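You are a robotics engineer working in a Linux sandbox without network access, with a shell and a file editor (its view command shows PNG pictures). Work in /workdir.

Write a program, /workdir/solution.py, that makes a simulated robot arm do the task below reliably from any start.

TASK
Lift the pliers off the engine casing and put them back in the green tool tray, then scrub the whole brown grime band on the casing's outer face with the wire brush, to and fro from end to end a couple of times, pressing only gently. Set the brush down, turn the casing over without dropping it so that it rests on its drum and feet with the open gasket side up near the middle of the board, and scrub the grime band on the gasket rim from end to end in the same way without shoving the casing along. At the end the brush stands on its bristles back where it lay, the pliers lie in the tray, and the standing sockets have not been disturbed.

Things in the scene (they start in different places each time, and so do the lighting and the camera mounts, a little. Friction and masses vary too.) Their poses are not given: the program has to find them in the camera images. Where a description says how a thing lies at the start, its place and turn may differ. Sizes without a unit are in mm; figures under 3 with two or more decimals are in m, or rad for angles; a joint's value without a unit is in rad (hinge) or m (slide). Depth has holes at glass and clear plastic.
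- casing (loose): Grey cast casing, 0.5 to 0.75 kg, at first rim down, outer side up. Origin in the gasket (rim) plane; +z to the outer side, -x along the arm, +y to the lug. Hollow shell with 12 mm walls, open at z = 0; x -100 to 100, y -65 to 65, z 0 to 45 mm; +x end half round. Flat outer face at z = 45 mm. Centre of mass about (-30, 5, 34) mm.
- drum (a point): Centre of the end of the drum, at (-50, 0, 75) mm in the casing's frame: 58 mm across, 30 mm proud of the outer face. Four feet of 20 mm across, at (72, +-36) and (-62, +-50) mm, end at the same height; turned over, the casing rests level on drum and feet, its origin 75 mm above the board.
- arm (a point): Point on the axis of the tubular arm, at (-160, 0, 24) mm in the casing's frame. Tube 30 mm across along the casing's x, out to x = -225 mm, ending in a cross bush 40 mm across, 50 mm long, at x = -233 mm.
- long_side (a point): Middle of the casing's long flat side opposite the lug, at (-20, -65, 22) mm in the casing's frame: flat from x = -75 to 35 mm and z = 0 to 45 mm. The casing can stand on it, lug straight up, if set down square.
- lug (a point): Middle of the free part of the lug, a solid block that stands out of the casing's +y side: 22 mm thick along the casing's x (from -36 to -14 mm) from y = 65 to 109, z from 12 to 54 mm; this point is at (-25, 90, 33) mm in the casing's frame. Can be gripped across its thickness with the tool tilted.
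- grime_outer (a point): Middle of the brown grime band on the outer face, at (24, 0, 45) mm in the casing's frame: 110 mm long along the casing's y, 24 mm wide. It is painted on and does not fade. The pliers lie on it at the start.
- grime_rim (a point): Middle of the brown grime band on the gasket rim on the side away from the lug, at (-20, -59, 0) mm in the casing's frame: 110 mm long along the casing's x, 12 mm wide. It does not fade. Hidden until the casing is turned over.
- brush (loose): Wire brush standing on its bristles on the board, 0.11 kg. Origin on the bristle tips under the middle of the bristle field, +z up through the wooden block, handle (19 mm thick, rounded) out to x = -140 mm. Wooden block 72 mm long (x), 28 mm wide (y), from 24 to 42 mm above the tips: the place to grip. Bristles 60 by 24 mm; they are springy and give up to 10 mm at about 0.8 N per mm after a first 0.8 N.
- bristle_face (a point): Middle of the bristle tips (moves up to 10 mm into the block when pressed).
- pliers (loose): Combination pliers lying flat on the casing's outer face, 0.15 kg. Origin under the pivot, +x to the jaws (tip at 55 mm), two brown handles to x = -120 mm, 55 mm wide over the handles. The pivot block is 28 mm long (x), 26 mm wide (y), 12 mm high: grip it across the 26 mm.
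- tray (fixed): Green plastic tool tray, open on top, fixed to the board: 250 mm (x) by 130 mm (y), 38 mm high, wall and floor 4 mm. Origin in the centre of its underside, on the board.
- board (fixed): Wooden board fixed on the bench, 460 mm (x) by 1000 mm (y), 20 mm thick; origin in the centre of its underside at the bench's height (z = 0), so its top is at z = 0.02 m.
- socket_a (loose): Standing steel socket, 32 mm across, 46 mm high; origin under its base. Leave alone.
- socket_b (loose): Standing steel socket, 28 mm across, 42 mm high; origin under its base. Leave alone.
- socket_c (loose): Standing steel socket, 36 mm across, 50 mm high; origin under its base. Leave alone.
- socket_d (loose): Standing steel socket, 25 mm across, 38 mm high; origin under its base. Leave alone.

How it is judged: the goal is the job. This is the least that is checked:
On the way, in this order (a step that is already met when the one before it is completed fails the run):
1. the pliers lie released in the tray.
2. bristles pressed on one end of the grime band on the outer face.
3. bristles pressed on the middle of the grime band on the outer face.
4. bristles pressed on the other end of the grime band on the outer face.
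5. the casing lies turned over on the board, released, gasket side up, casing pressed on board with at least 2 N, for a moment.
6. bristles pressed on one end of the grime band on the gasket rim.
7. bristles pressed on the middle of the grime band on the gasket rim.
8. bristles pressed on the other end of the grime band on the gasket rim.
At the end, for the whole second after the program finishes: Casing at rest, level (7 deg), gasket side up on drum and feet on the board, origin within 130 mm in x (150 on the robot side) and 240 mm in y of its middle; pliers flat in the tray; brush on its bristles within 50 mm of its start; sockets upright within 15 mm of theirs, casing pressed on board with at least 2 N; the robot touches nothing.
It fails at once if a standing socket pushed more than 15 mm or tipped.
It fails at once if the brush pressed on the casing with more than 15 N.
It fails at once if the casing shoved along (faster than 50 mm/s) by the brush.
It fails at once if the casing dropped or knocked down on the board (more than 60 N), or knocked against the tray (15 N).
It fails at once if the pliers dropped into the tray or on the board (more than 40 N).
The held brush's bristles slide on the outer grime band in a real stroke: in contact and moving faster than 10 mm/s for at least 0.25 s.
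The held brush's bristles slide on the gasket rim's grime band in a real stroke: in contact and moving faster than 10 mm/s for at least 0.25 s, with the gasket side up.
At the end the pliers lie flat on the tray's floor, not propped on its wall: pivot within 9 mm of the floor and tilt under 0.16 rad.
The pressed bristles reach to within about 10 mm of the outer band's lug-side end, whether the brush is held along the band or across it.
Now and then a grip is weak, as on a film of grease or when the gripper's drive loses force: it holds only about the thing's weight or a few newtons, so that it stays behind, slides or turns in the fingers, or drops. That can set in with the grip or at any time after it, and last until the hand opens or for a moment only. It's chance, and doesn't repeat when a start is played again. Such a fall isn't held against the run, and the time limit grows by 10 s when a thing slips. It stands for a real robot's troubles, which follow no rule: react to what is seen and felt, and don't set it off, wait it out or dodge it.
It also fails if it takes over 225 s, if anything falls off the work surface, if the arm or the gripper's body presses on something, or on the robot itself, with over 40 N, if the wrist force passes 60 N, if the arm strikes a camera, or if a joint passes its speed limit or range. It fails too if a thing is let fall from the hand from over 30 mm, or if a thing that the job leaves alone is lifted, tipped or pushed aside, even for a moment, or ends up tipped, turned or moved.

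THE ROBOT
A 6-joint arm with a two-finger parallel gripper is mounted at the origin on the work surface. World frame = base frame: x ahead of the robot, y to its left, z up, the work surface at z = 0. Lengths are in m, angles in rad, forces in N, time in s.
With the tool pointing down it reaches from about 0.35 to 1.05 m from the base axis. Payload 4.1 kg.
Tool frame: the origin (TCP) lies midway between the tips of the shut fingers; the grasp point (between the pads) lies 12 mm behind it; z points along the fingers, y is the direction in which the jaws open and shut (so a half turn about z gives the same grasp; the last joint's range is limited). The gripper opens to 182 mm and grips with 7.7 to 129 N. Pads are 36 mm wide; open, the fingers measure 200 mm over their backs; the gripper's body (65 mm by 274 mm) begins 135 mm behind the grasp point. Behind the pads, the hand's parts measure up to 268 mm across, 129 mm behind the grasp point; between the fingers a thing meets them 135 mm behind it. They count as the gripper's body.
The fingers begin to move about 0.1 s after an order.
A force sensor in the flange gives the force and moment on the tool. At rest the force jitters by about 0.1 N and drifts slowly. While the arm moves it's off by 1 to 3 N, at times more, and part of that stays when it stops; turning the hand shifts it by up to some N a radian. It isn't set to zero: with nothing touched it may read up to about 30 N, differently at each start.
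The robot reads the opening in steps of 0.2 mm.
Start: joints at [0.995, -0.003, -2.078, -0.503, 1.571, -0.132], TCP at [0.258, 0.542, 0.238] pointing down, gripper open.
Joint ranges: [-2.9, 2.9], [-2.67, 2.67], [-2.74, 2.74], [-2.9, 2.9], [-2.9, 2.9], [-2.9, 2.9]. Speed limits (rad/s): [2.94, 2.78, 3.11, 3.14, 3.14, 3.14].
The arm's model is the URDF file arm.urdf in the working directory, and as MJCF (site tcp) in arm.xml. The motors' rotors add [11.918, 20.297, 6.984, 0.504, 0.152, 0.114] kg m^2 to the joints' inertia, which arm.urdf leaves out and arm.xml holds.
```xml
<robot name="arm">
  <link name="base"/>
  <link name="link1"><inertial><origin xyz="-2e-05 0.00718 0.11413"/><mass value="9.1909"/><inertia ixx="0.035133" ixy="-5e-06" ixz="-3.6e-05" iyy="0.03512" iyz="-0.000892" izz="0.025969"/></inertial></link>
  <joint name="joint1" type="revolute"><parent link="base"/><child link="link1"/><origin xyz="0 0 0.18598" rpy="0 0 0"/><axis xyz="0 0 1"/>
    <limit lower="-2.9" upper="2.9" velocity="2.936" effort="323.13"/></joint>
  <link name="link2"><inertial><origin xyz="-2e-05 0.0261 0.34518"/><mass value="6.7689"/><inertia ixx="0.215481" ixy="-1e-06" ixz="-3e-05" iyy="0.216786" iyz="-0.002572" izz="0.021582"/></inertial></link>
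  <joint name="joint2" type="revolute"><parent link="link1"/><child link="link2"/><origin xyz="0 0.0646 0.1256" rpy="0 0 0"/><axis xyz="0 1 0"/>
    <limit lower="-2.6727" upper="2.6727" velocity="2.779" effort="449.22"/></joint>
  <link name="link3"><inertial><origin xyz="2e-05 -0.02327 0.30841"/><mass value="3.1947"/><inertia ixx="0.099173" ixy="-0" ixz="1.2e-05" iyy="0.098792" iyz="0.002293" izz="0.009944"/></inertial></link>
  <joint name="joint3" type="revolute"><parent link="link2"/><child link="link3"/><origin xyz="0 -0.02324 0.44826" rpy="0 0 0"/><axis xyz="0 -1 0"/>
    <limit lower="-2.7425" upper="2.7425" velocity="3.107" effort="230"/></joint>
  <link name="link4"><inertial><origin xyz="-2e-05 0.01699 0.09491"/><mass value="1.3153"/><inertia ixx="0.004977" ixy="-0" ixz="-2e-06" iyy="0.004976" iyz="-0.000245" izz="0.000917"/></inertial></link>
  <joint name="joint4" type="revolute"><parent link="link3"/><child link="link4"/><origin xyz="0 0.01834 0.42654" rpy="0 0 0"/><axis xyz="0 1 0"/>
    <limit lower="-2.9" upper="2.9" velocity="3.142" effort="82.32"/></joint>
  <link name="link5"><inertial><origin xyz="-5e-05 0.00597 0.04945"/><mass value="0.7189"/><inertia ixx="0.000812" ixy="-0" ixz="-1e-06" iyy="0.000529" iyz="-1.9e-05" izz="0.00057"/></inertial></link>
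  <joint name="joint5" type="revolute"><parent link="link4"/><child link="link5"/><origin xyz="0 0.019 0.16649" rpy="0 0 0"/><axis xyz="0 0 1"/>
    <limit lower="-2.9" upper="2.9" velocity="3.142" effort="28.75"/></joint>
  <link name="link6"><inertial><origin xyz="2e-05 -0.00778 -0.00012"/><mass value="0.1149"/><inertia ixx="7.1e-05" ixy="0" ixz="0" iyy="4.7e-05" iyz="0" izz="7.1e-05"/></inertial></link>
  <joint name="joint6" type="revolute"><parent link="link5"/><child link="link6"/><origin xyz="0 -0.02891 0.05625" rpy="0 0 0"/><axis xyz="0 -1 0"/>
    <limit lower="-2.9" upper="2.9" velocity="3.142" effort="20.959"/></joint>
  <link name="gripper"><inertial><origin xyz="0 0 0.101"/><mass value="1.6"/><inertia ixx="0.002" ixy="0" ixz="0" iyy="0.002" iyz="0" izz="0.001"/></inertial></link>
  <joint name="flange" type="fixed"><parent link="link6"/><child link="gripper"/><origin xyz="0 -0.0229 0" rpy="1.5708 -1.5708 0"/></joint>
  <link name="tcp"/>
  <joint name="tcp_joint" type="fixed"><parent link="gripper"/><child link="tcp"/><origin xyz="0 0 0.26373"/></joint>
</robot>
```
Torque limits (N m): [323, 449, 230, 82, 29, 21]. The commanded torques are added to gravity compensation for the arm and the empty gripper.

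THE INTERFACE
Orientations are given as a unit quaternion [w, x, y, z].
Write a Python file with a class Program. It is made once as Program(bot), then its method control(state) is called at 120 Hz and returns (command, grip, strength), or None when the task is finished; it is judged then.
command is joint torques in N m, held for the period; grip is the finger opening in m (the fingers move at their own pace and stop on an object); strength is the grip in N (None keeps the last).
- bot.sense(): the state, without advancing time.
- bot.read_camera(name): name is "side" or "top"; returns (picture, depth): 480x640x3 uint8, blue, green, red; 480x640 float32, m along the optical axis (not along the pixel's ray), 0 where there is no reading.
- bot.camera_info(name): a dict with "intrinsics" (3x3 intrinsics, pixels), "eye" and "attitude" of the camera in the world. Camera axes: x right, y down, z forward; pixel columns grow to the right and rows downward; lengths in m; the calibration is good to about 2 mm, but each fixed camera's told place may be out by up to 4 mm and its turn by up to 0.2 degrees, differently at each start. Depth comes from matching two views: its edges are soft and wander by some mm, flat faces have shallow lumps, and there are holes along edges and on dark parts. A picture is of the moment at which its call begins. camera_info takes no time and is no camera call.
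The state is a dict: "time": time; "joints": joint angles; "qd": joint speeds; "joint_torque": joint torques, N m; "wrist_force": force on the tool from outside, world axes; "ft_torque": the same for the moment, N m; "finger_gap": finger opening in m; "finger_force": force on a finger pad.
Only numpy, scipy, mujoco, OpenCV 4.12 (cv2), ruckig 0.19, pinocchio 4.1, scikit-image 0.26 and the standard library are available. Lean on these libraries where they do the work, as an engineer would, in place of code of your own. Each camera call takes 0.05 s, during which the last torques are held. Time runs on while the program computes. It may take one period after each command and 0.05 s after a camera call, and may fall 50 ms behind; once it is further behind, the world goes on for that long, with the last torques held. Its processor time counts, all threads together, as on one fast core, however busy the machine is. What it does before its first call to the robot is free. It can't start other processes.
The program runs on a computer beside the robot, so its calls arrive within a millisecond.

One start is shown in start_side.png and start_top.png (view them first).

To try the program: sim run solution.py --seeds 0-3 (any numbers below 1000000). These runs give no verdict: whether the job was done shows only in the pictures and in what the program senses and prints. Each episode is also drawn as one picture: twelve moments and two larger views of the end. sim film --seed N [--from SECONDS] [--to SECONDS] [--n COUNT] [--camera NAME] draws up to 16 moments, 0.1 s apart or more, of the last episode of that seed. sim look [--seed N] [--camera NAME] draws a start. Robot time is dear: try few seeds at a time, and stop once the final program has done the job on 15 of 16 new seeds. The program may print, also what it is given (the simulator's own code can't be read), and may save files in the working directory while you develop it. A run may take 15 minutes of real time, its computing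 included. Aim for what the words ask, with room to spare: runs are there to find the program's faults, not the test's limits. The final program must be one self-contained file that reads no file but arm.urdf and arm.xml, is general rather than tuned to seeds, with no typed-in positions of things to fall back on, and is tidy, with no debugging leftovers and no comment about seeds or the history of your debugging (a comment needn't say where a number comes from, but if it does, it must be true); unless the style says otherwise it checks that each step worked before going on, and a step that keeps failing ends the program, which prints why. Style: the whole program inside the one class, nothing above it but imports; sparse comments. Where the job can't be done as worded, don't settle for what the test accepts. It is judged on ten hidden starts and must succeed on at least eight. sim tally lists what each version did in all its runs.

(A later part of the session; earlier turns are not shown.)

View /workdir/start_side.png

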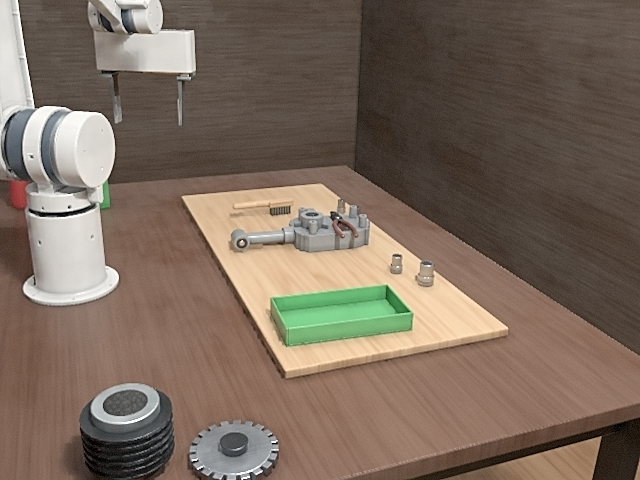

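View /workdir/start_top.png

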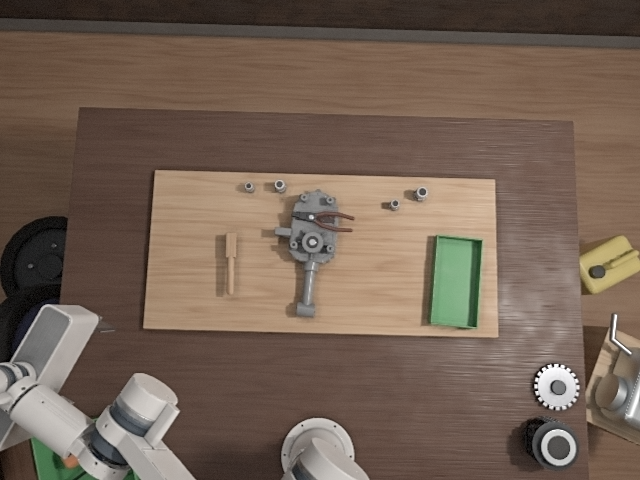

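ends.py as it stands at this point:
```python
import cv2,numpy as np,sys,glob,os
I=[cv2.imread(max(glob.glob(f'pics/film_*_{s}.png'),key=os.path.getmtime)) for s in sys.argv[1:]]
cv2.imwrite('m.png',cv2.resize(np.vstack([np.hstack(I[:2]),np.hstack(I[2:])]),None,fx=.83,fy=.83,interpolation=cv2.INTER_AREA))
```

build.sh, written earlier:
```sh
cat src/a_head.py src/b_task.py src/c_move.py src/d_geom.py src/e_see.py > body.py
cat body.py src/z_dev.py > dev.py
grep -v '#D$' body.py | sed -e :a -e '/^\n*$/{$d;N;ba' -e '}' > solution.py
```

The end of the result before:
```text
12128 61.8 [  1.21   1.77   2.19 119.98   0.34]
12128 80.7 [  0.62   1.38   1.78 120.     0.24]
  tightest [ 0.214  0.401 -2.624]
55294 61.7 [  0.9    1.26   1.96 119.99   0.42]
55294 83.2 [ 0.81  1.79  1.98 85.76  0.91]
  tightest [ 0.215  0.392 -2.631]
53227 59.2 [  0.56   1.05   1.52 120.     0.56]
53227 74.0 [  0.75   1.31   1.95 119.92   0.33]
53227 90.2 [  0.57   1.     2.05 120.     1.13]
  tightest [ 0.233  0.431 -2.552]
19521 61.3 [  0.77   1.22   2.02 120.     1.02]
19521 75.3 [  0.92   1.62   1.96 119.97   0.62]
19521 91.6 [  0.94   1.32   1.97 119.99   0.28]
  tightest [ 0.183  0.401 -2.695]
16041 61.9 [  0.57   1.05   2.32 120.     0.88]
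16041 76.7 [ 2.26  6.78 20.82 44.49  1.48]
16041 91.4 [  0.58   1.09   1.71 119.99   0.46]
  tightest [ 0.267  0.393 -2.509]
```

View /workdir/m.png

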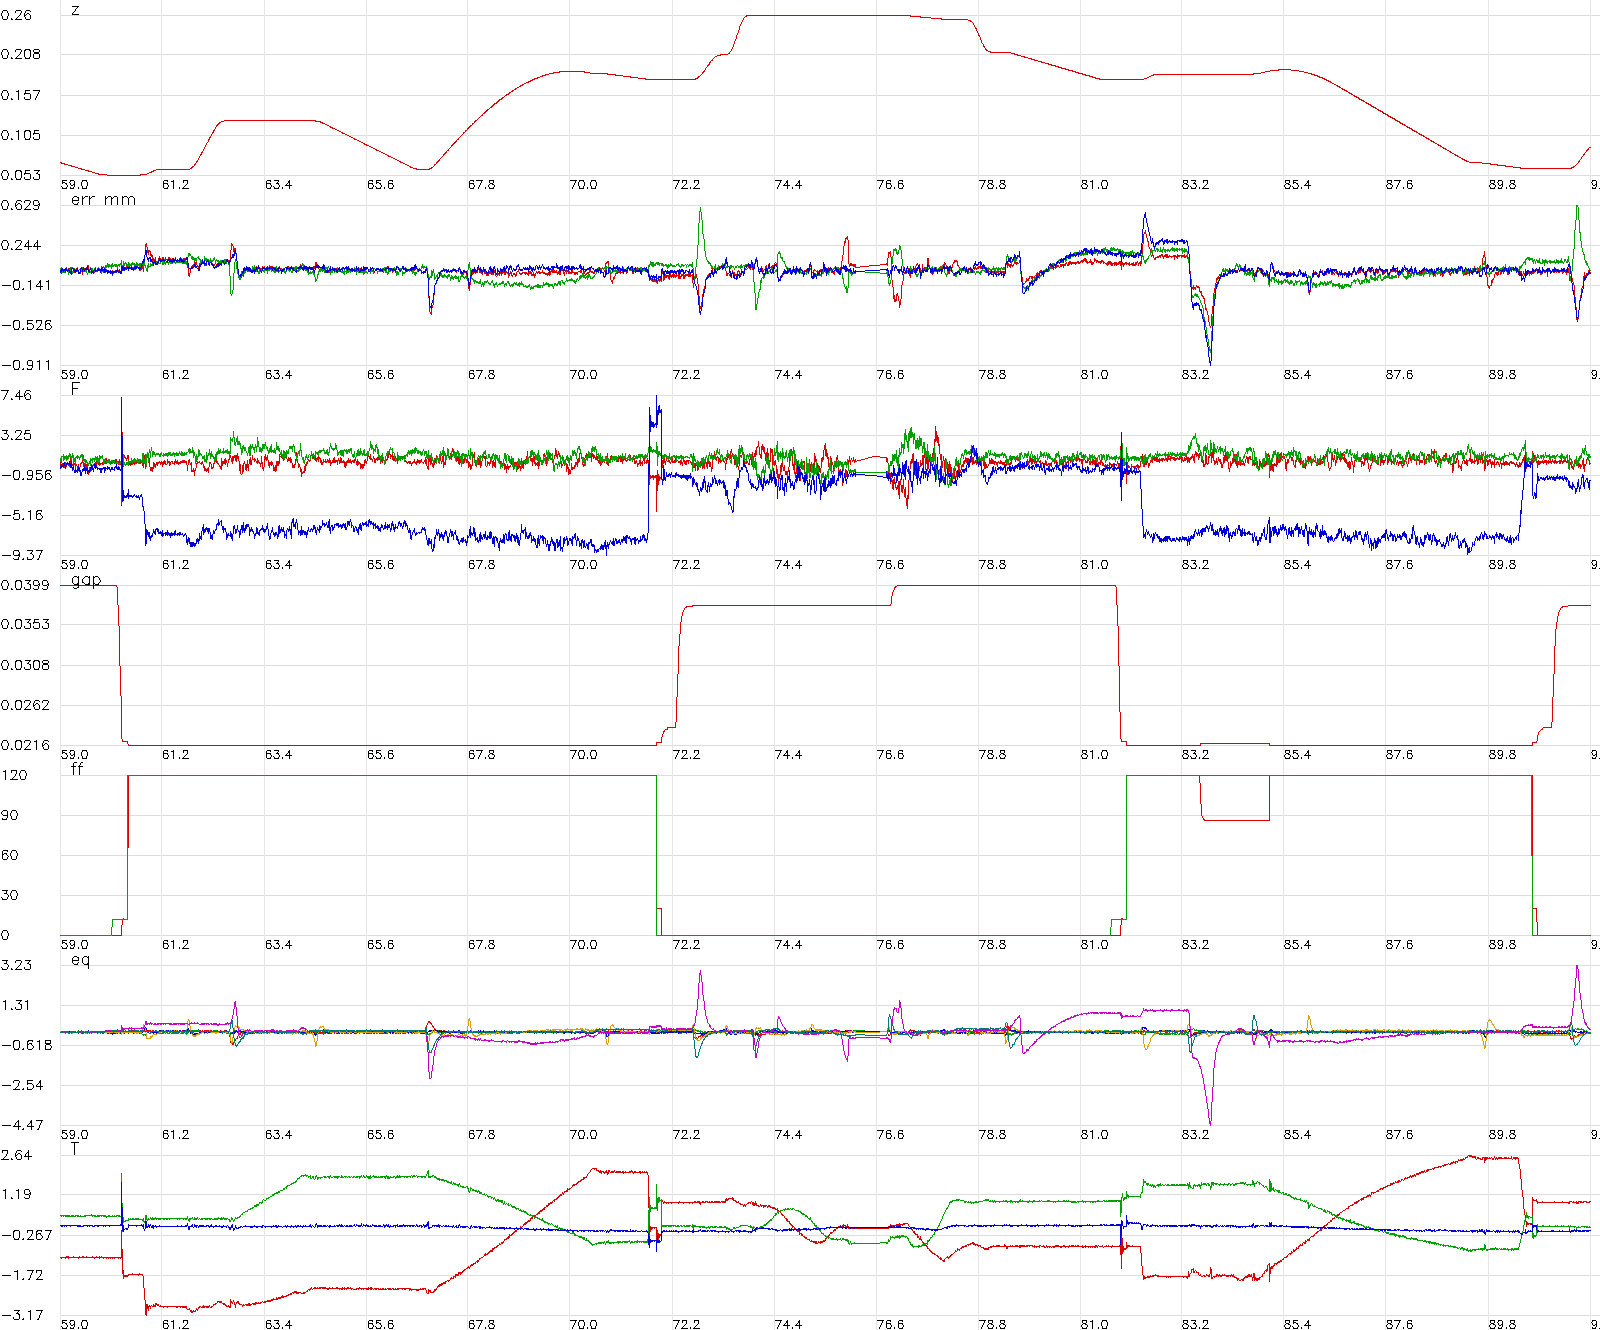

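```bash
cd /workdir; md5sum solution.py; sim run solution.py --seeds 104-107; python ends.py 104 105 106 107; cp m.png m2.png; sim run solution.py --seeds 108-111; python ends.py 108 109 110 111
```

View /workdir/m2.png

View /workdir/m.png

```text
72046b8e8f45c517b351ae10a98b7c6d  solution.py
seed 104: ran (127.56 s, 3.06 s of it while the program computed)
  peaks (forces smoothed over 0.04 s; joint_speed as a share of its limit): {'wrist_N': 7.35, 'joint_speed': 0.55}
  printed:
    Done after 126 s.
seed 105: ran (123.4 s, 2.98 s of it while the program computed)
  peaks (forces smoothed over 0.04 s; joint_speed as a share of its limit): {'wrist_N': 7.71, 'joint_speed': 0.57}
  printed:
    Done after 122 s.
seed 106: ran (125.75 s, 2.97 s of it while the program computed)
  peaks (forces smoothed over 0.04 s; joint_speed as a share of its limit): {'wrist_N': 10.63, 'joint_speed': 0.55}
  printed:
    Done after 124 s.
seed 107: ran (125.92 s, 3.05 s of it while the program computed)
  peaks (forces smoothed over 0.04 s; joint_speed as a share of its limit): {'wrist_N': 6.99, 'joint_speed': 0.55}
  printed:
    Done after 124 s.
seed 104 drawn, picture: /workdir/pics/film_51_104.png
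seed 105 drawn, picture: /workdir/pics/film_51_105.png
seed 106 drawn, picture: /workdir/pics/film_51_106.png
seed 107 drawn, picture: /workdir/pics/film_51_107.png
4 run
seed 108: ran (135.78 s, 3.25 s of it while the program computed)
  peaks (forces smoothed over 0.04 s; joint_speed as a share of its limit): {'wrist_N': 26.89, 'joint_speed': 0.55}
  printed:
    13 s, putting the pliers in the tray: it slipped as it was lifted.
    Done after 134 s.
seed 109: ran (166.1 s, 4.16 s of it while the program computed)
  peaks (forces smoothed over 0.04 s; joint_speed as a share of its limit): {'wrist_N': 11.37, 'joint_speed': 0.55}
  printed:
    64 s, turning the casing over: the casing slipped or touched something.
    96 s, turning the casing over: the casing did not come up with the hand.
    108 s, turning the casing over: the casing did not come up with the hand.
    Done after 165 s.
seed 110: ran (124.85 s, 2.83 s of it while the program computed)
  peaks (forces smoothed over 0.04 s; joint_speed as a share of its limit): {'wrist_N': 6.97, 'joint_speed': 0.56}
  printed:
    Done after 123 s.
seed 111: ran (124.95 s, 2.94 s of it while the program computed)
  peaks (forces smoothed over 0.04 s; joint_speed as a share of its limit): {'wrist_N': 6.63, 'joint_speed': 0.55}
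  printed:
    Done after 123 s.
seed 108 drawn, picture: /workdir/pics/film_55_108.png
seed 109 drawn, picture: /workdir/pics/film_55_109.png
seed 110 drawn, picture: /workdir/pics/film_55_110.png
seed 111 drawn, picture: /workdir/pics/film_55_111.png
4 run
```

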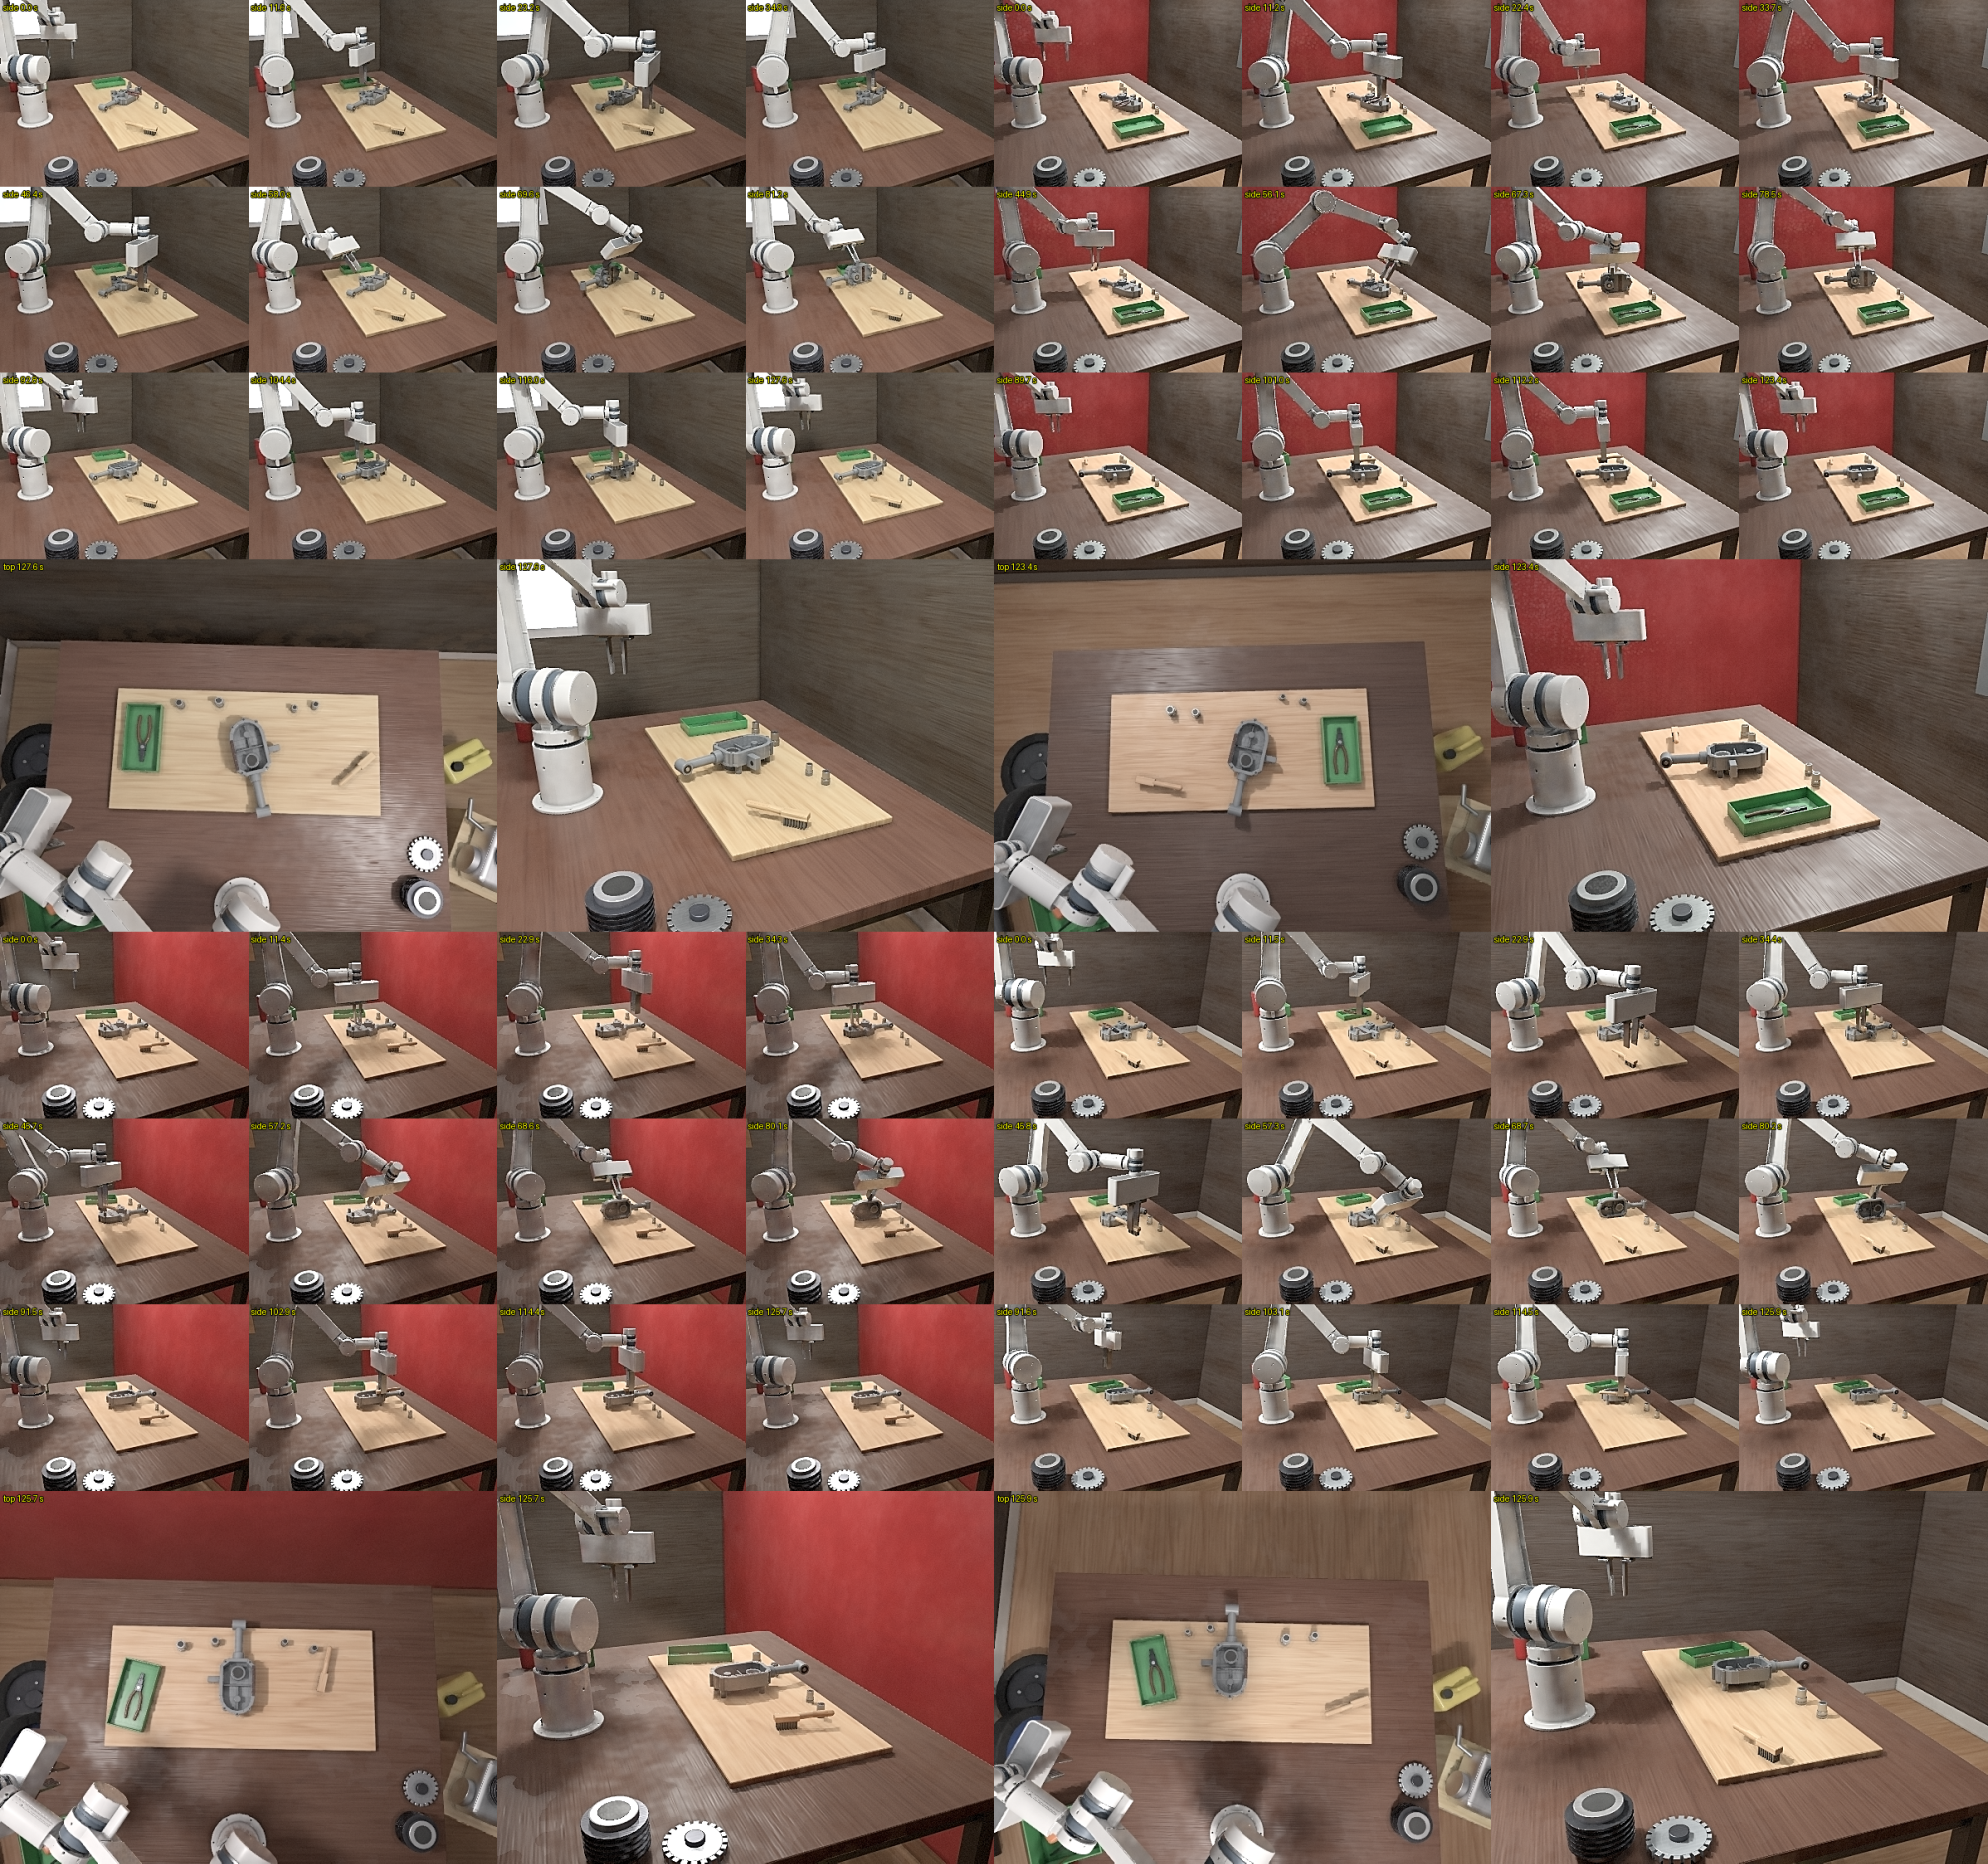

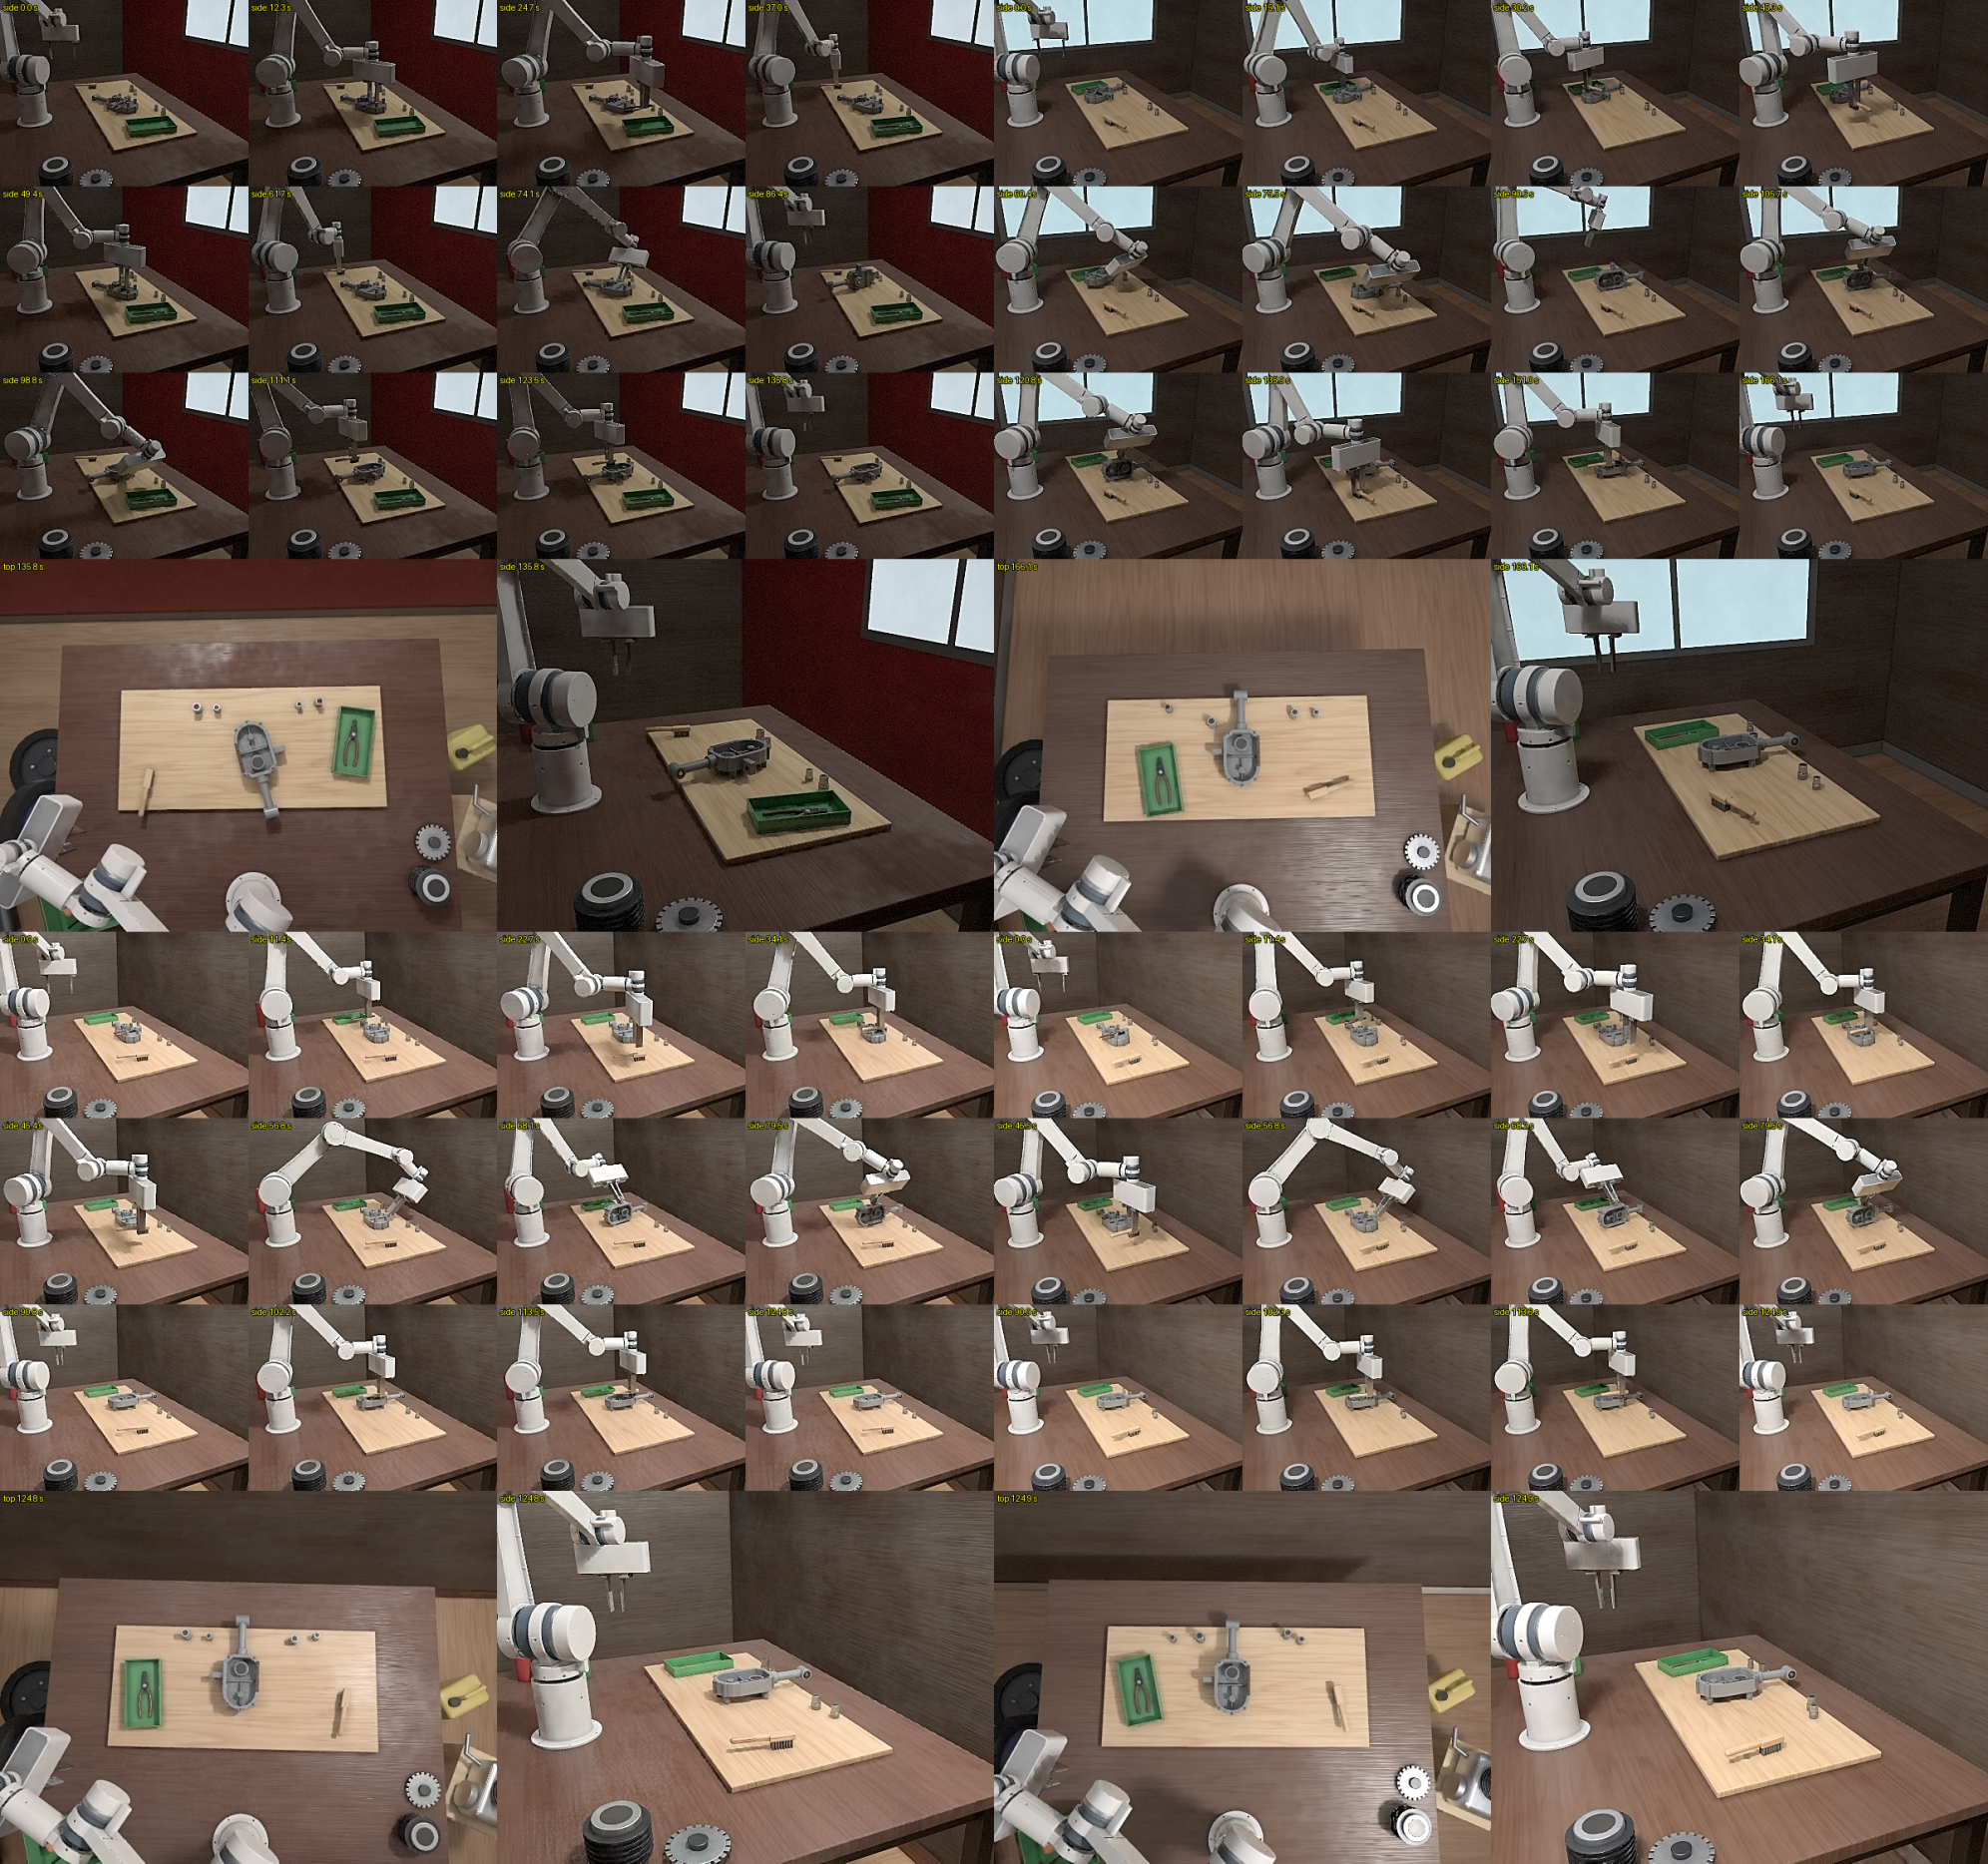

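```bash
cd /workdir; sim run solution.py --seeds 112-115; python ends.py 112 113 114 115; sim run dev.py --seeds 109 | grep -E "seed|peaks|key|weight|grasp|WEAK| s, |Done|press"
```

View /workdir/m.png

```text
seed 112: ran (121.02 s, 3.05 s of it while the program computed)
  peaks (forces smoothed over 0.04 s; joint_speed as a share of its limit): {'wrist_N': 7.98, 'joint_speed': 0.55}
  printed:
    Done after 119 s.
seed 113: ran (122.02 s, 2.99 s of it while the program computed)
  peaks (forces smoothed over 0.04 s; joint_speed as a share of its limit): {'wrist_N': 8.57, 'joint_speed': 0.57}
  printed:
    Done after 120 s.
seed 114: ran (124.97 s, 2.94 s of it while the program computed)
  peaks (forces smoothed over 0.04 s; joint_speed as a share of its limit): {'wrist_N': 7.94, 'joint_speed': 0.57}
  printed:
    123 s, scrubbing the rim band: the casing moved under the brush.
    Stopped: the casing does not lie level with the band up.
seed 115: ran (126.4 s, 2.88 s of it while the program computed)
  peaks (forces smoothed over 0.04 s; joint_speed as a share of its limit): {'wrist_N': 6.29, 'joint_speed': 0.55}
  printed:
    Done after 125 s.
seed 112 drawn, picture: /workdir/pics/film_59_112.png
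seed 113 drawn, picture: /workdir/pics/film_59_113.png
seed 114 drawn, picture: /workdir/pics/film_59_114.png
seed 115 drawn, picture: /workdir/pics/film_59_115.png
4 run
seed 109: ran (126.98 s, 3.51 s of it while the program computed)
  peaks (forces smoothed over 0.04 s; joint_speed as a share of its limit): {'wrist_N': 6.81, 'joint_speed': 0.58}
    key 45734
    10.6 grasp 0.0257 49.586 [0.058 1.003 0.549]
    25.4 grasp 0.0278 49.9512 [ 0.743 -0.151  0.852]
    31.7 press 4.1853
    34.5 press 4.0793
    37.2 press 4.078
    40.0 press 3.6095
    59.5 grasp 0.0216 119.9933 [ 0.01   0.29  -1.753]
    60.5 weight 6.2785
    79.8 grasp 0.0216 119.9992 [ 0.567  0.265 -5.288]
    80.8 weight 6.642
    99.2 grasp 0.0278 49.9942 [-0.174  1.024 -0.008]
    104.2 press 4.3237
    107.0 press 4.1767
    109.8 press 4.0724
    112.5 press 4.1009
    Done after 125 s.
seed 109 drawn, picture: /workdir/pics/film_60_109.png
```

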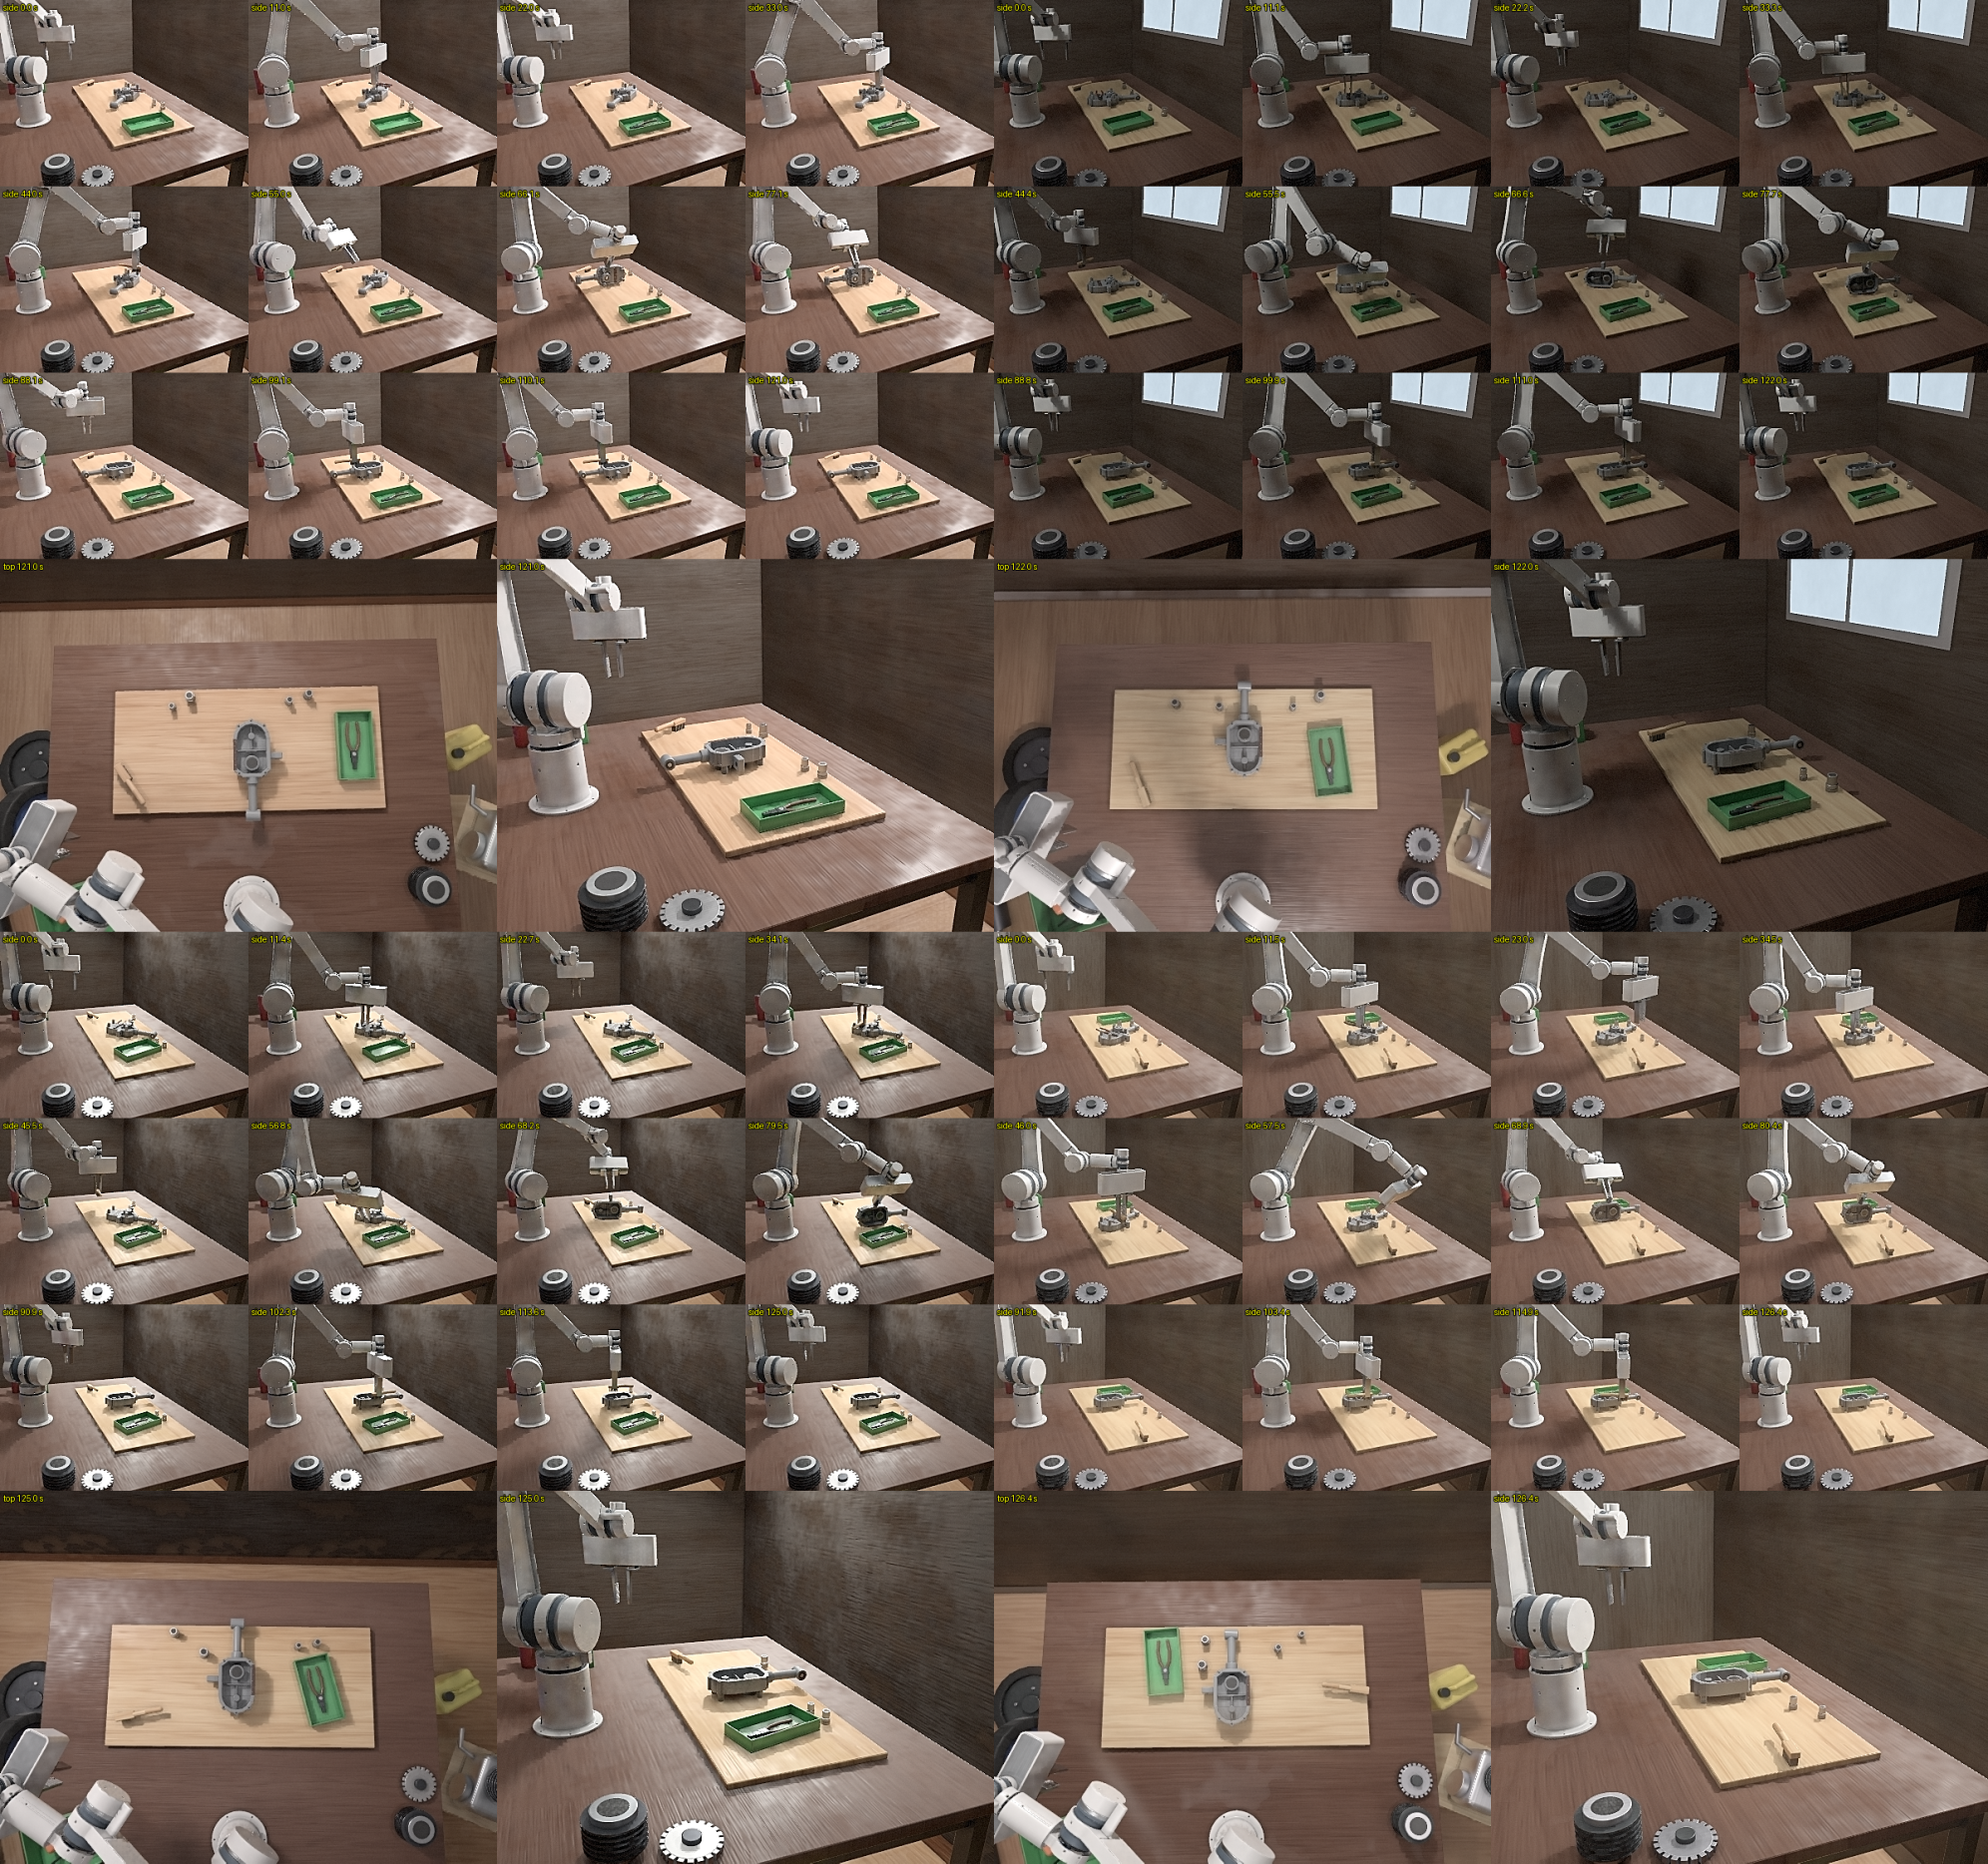

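```bash
cd /workdir; sim film --seed 114 --from 90.5 --to 124 --n 2 --camera top; sim film --seed 114 --from 100 --to 114 --n 12 --camera side; sim tally | tail -12; md5sum solution.py; mkdir -p dev; mv cap.py exp1.py an1.py t?.py t4_* vis.py plot.py pl.py off.py ed.py last.py ends.py faults.py dev.py body.py build.sh src data o.txt l.txt m.png m2.png dev/; ls
```

View /workdir/pics/part_5_114.png

View /workdir/pics/part_6_114.png

```text
picture: /workdir/pics/part_5_114.png
picture: /workdir/pics/part_6_114.png
version 4, dev.py: 1 runs, on seeds 0; peak wrist force 64 N, highest fall 0 mm, largest shift of a thing to be left alone 0 mm
version 5, dev.py: 1 runs, on seeds 0; peak wrist force 2 N, highest fall 0 mm, largest shift of a thing to be left alone 0 mm
version 6, dev.py: 1 runs, on seeds 0; peak wrist force 8 N, highest fall 0 mm, largest shift of a thing to be left alone 11 mm
version 7, dev.py: 4 runs, on seeds 1-4; peak wrist force 19 N, highest fall 0 mm, largest shift of a thing to be left alone 10 mm
version 8, dev.py: 4 runs, on seeds 5-8; peak wrist force 8 N, highest fall 14 mm, largest shift of a thing to be left alone 3 mm
version 9, dev.py: 4 runs, on seeds 5-8; peak wrist force 28 N, highest fall 55 mm, largest shift of a thing to be left alone 4 mm
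version 10, dev.py: 4 runs, on seeds 5-8; peak wrist force 13 N, highest fall 80 mm, largest shift of a thing to be left alone 525 mm
version 11, dev.py: 4 runs, on seeds 3,11,16,22; peak wrist force 11 N, highest fall 0 mm, largest shift of a thing to be left alone 3 mm
version 12, dev.py: 4 runs, on seeds 6-8,11; peak wrist force 26 N, highest fall 73 mm, largest shift of a thing to be left alone 4 mm
version 13, solution.py: 4 runs, on seeds 100-103; peak wrist force 0 N, highest fall 0 mm, largest shift of a thing to be left alone 0 mm
version 14, solution.py as it stands: 16 runs, on seeds 100-115; peak wrist force 27 N, highest fall 0 mm, largest shift of a thing to be left alone 5 mm
version 15, dev.py: 3 runs, on seeds 100,103,109; peak wrist force 8 N, highest fall 0 mm, largest shift of a thing to be left alone 3 mm
72046b8e8f45c517b351ae10a98b7c6d  solution.py
__pycache__
arm.urdf
arm.xml
dev
pics
solution.py
start_side.png
start_top.png
```

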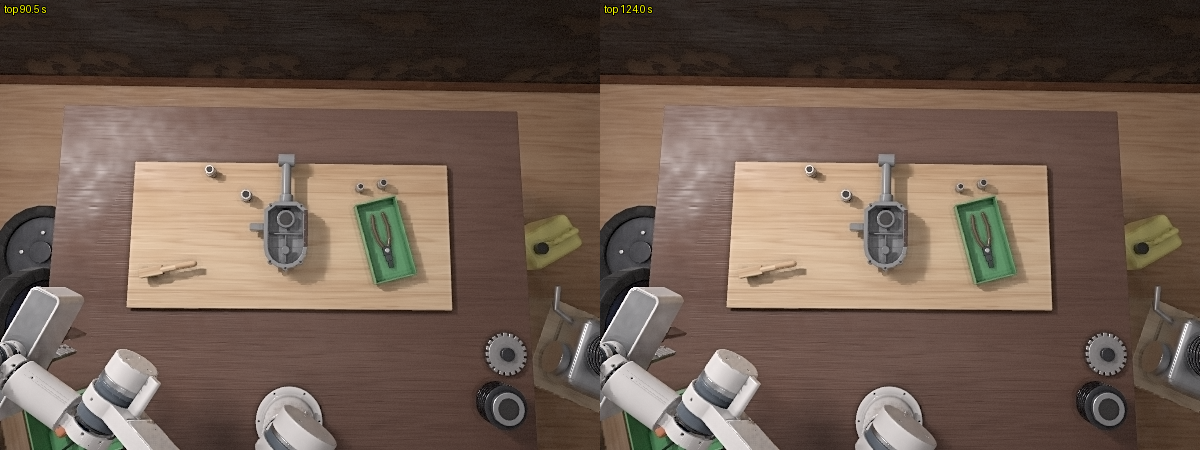

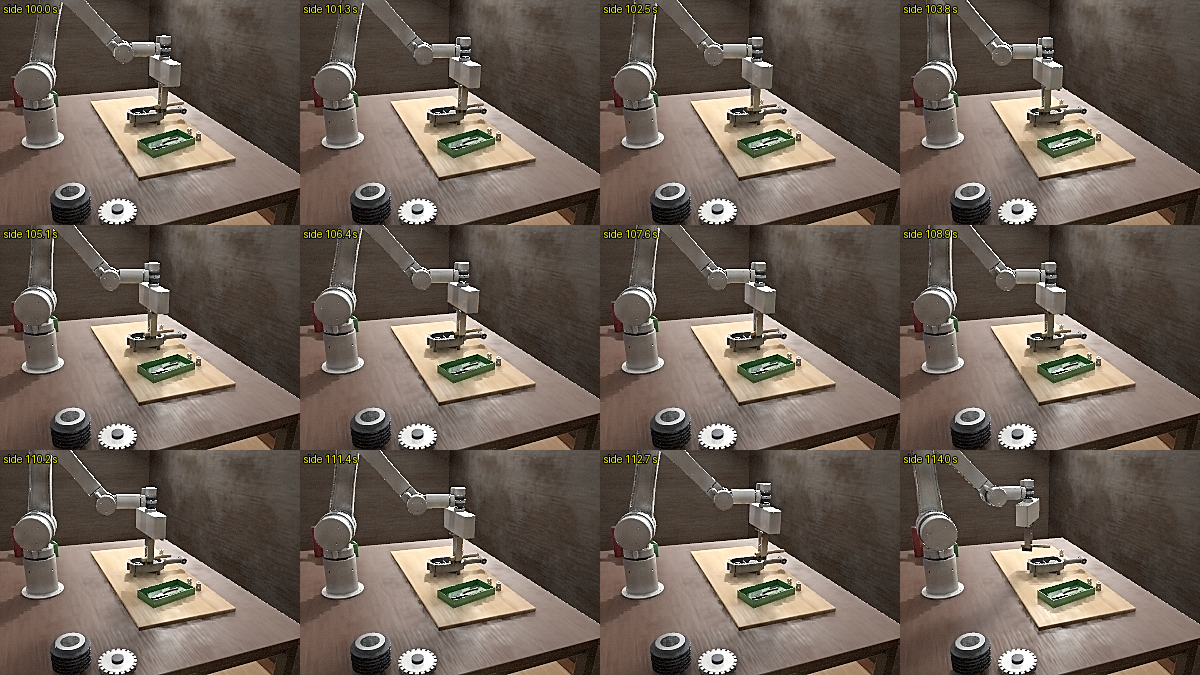

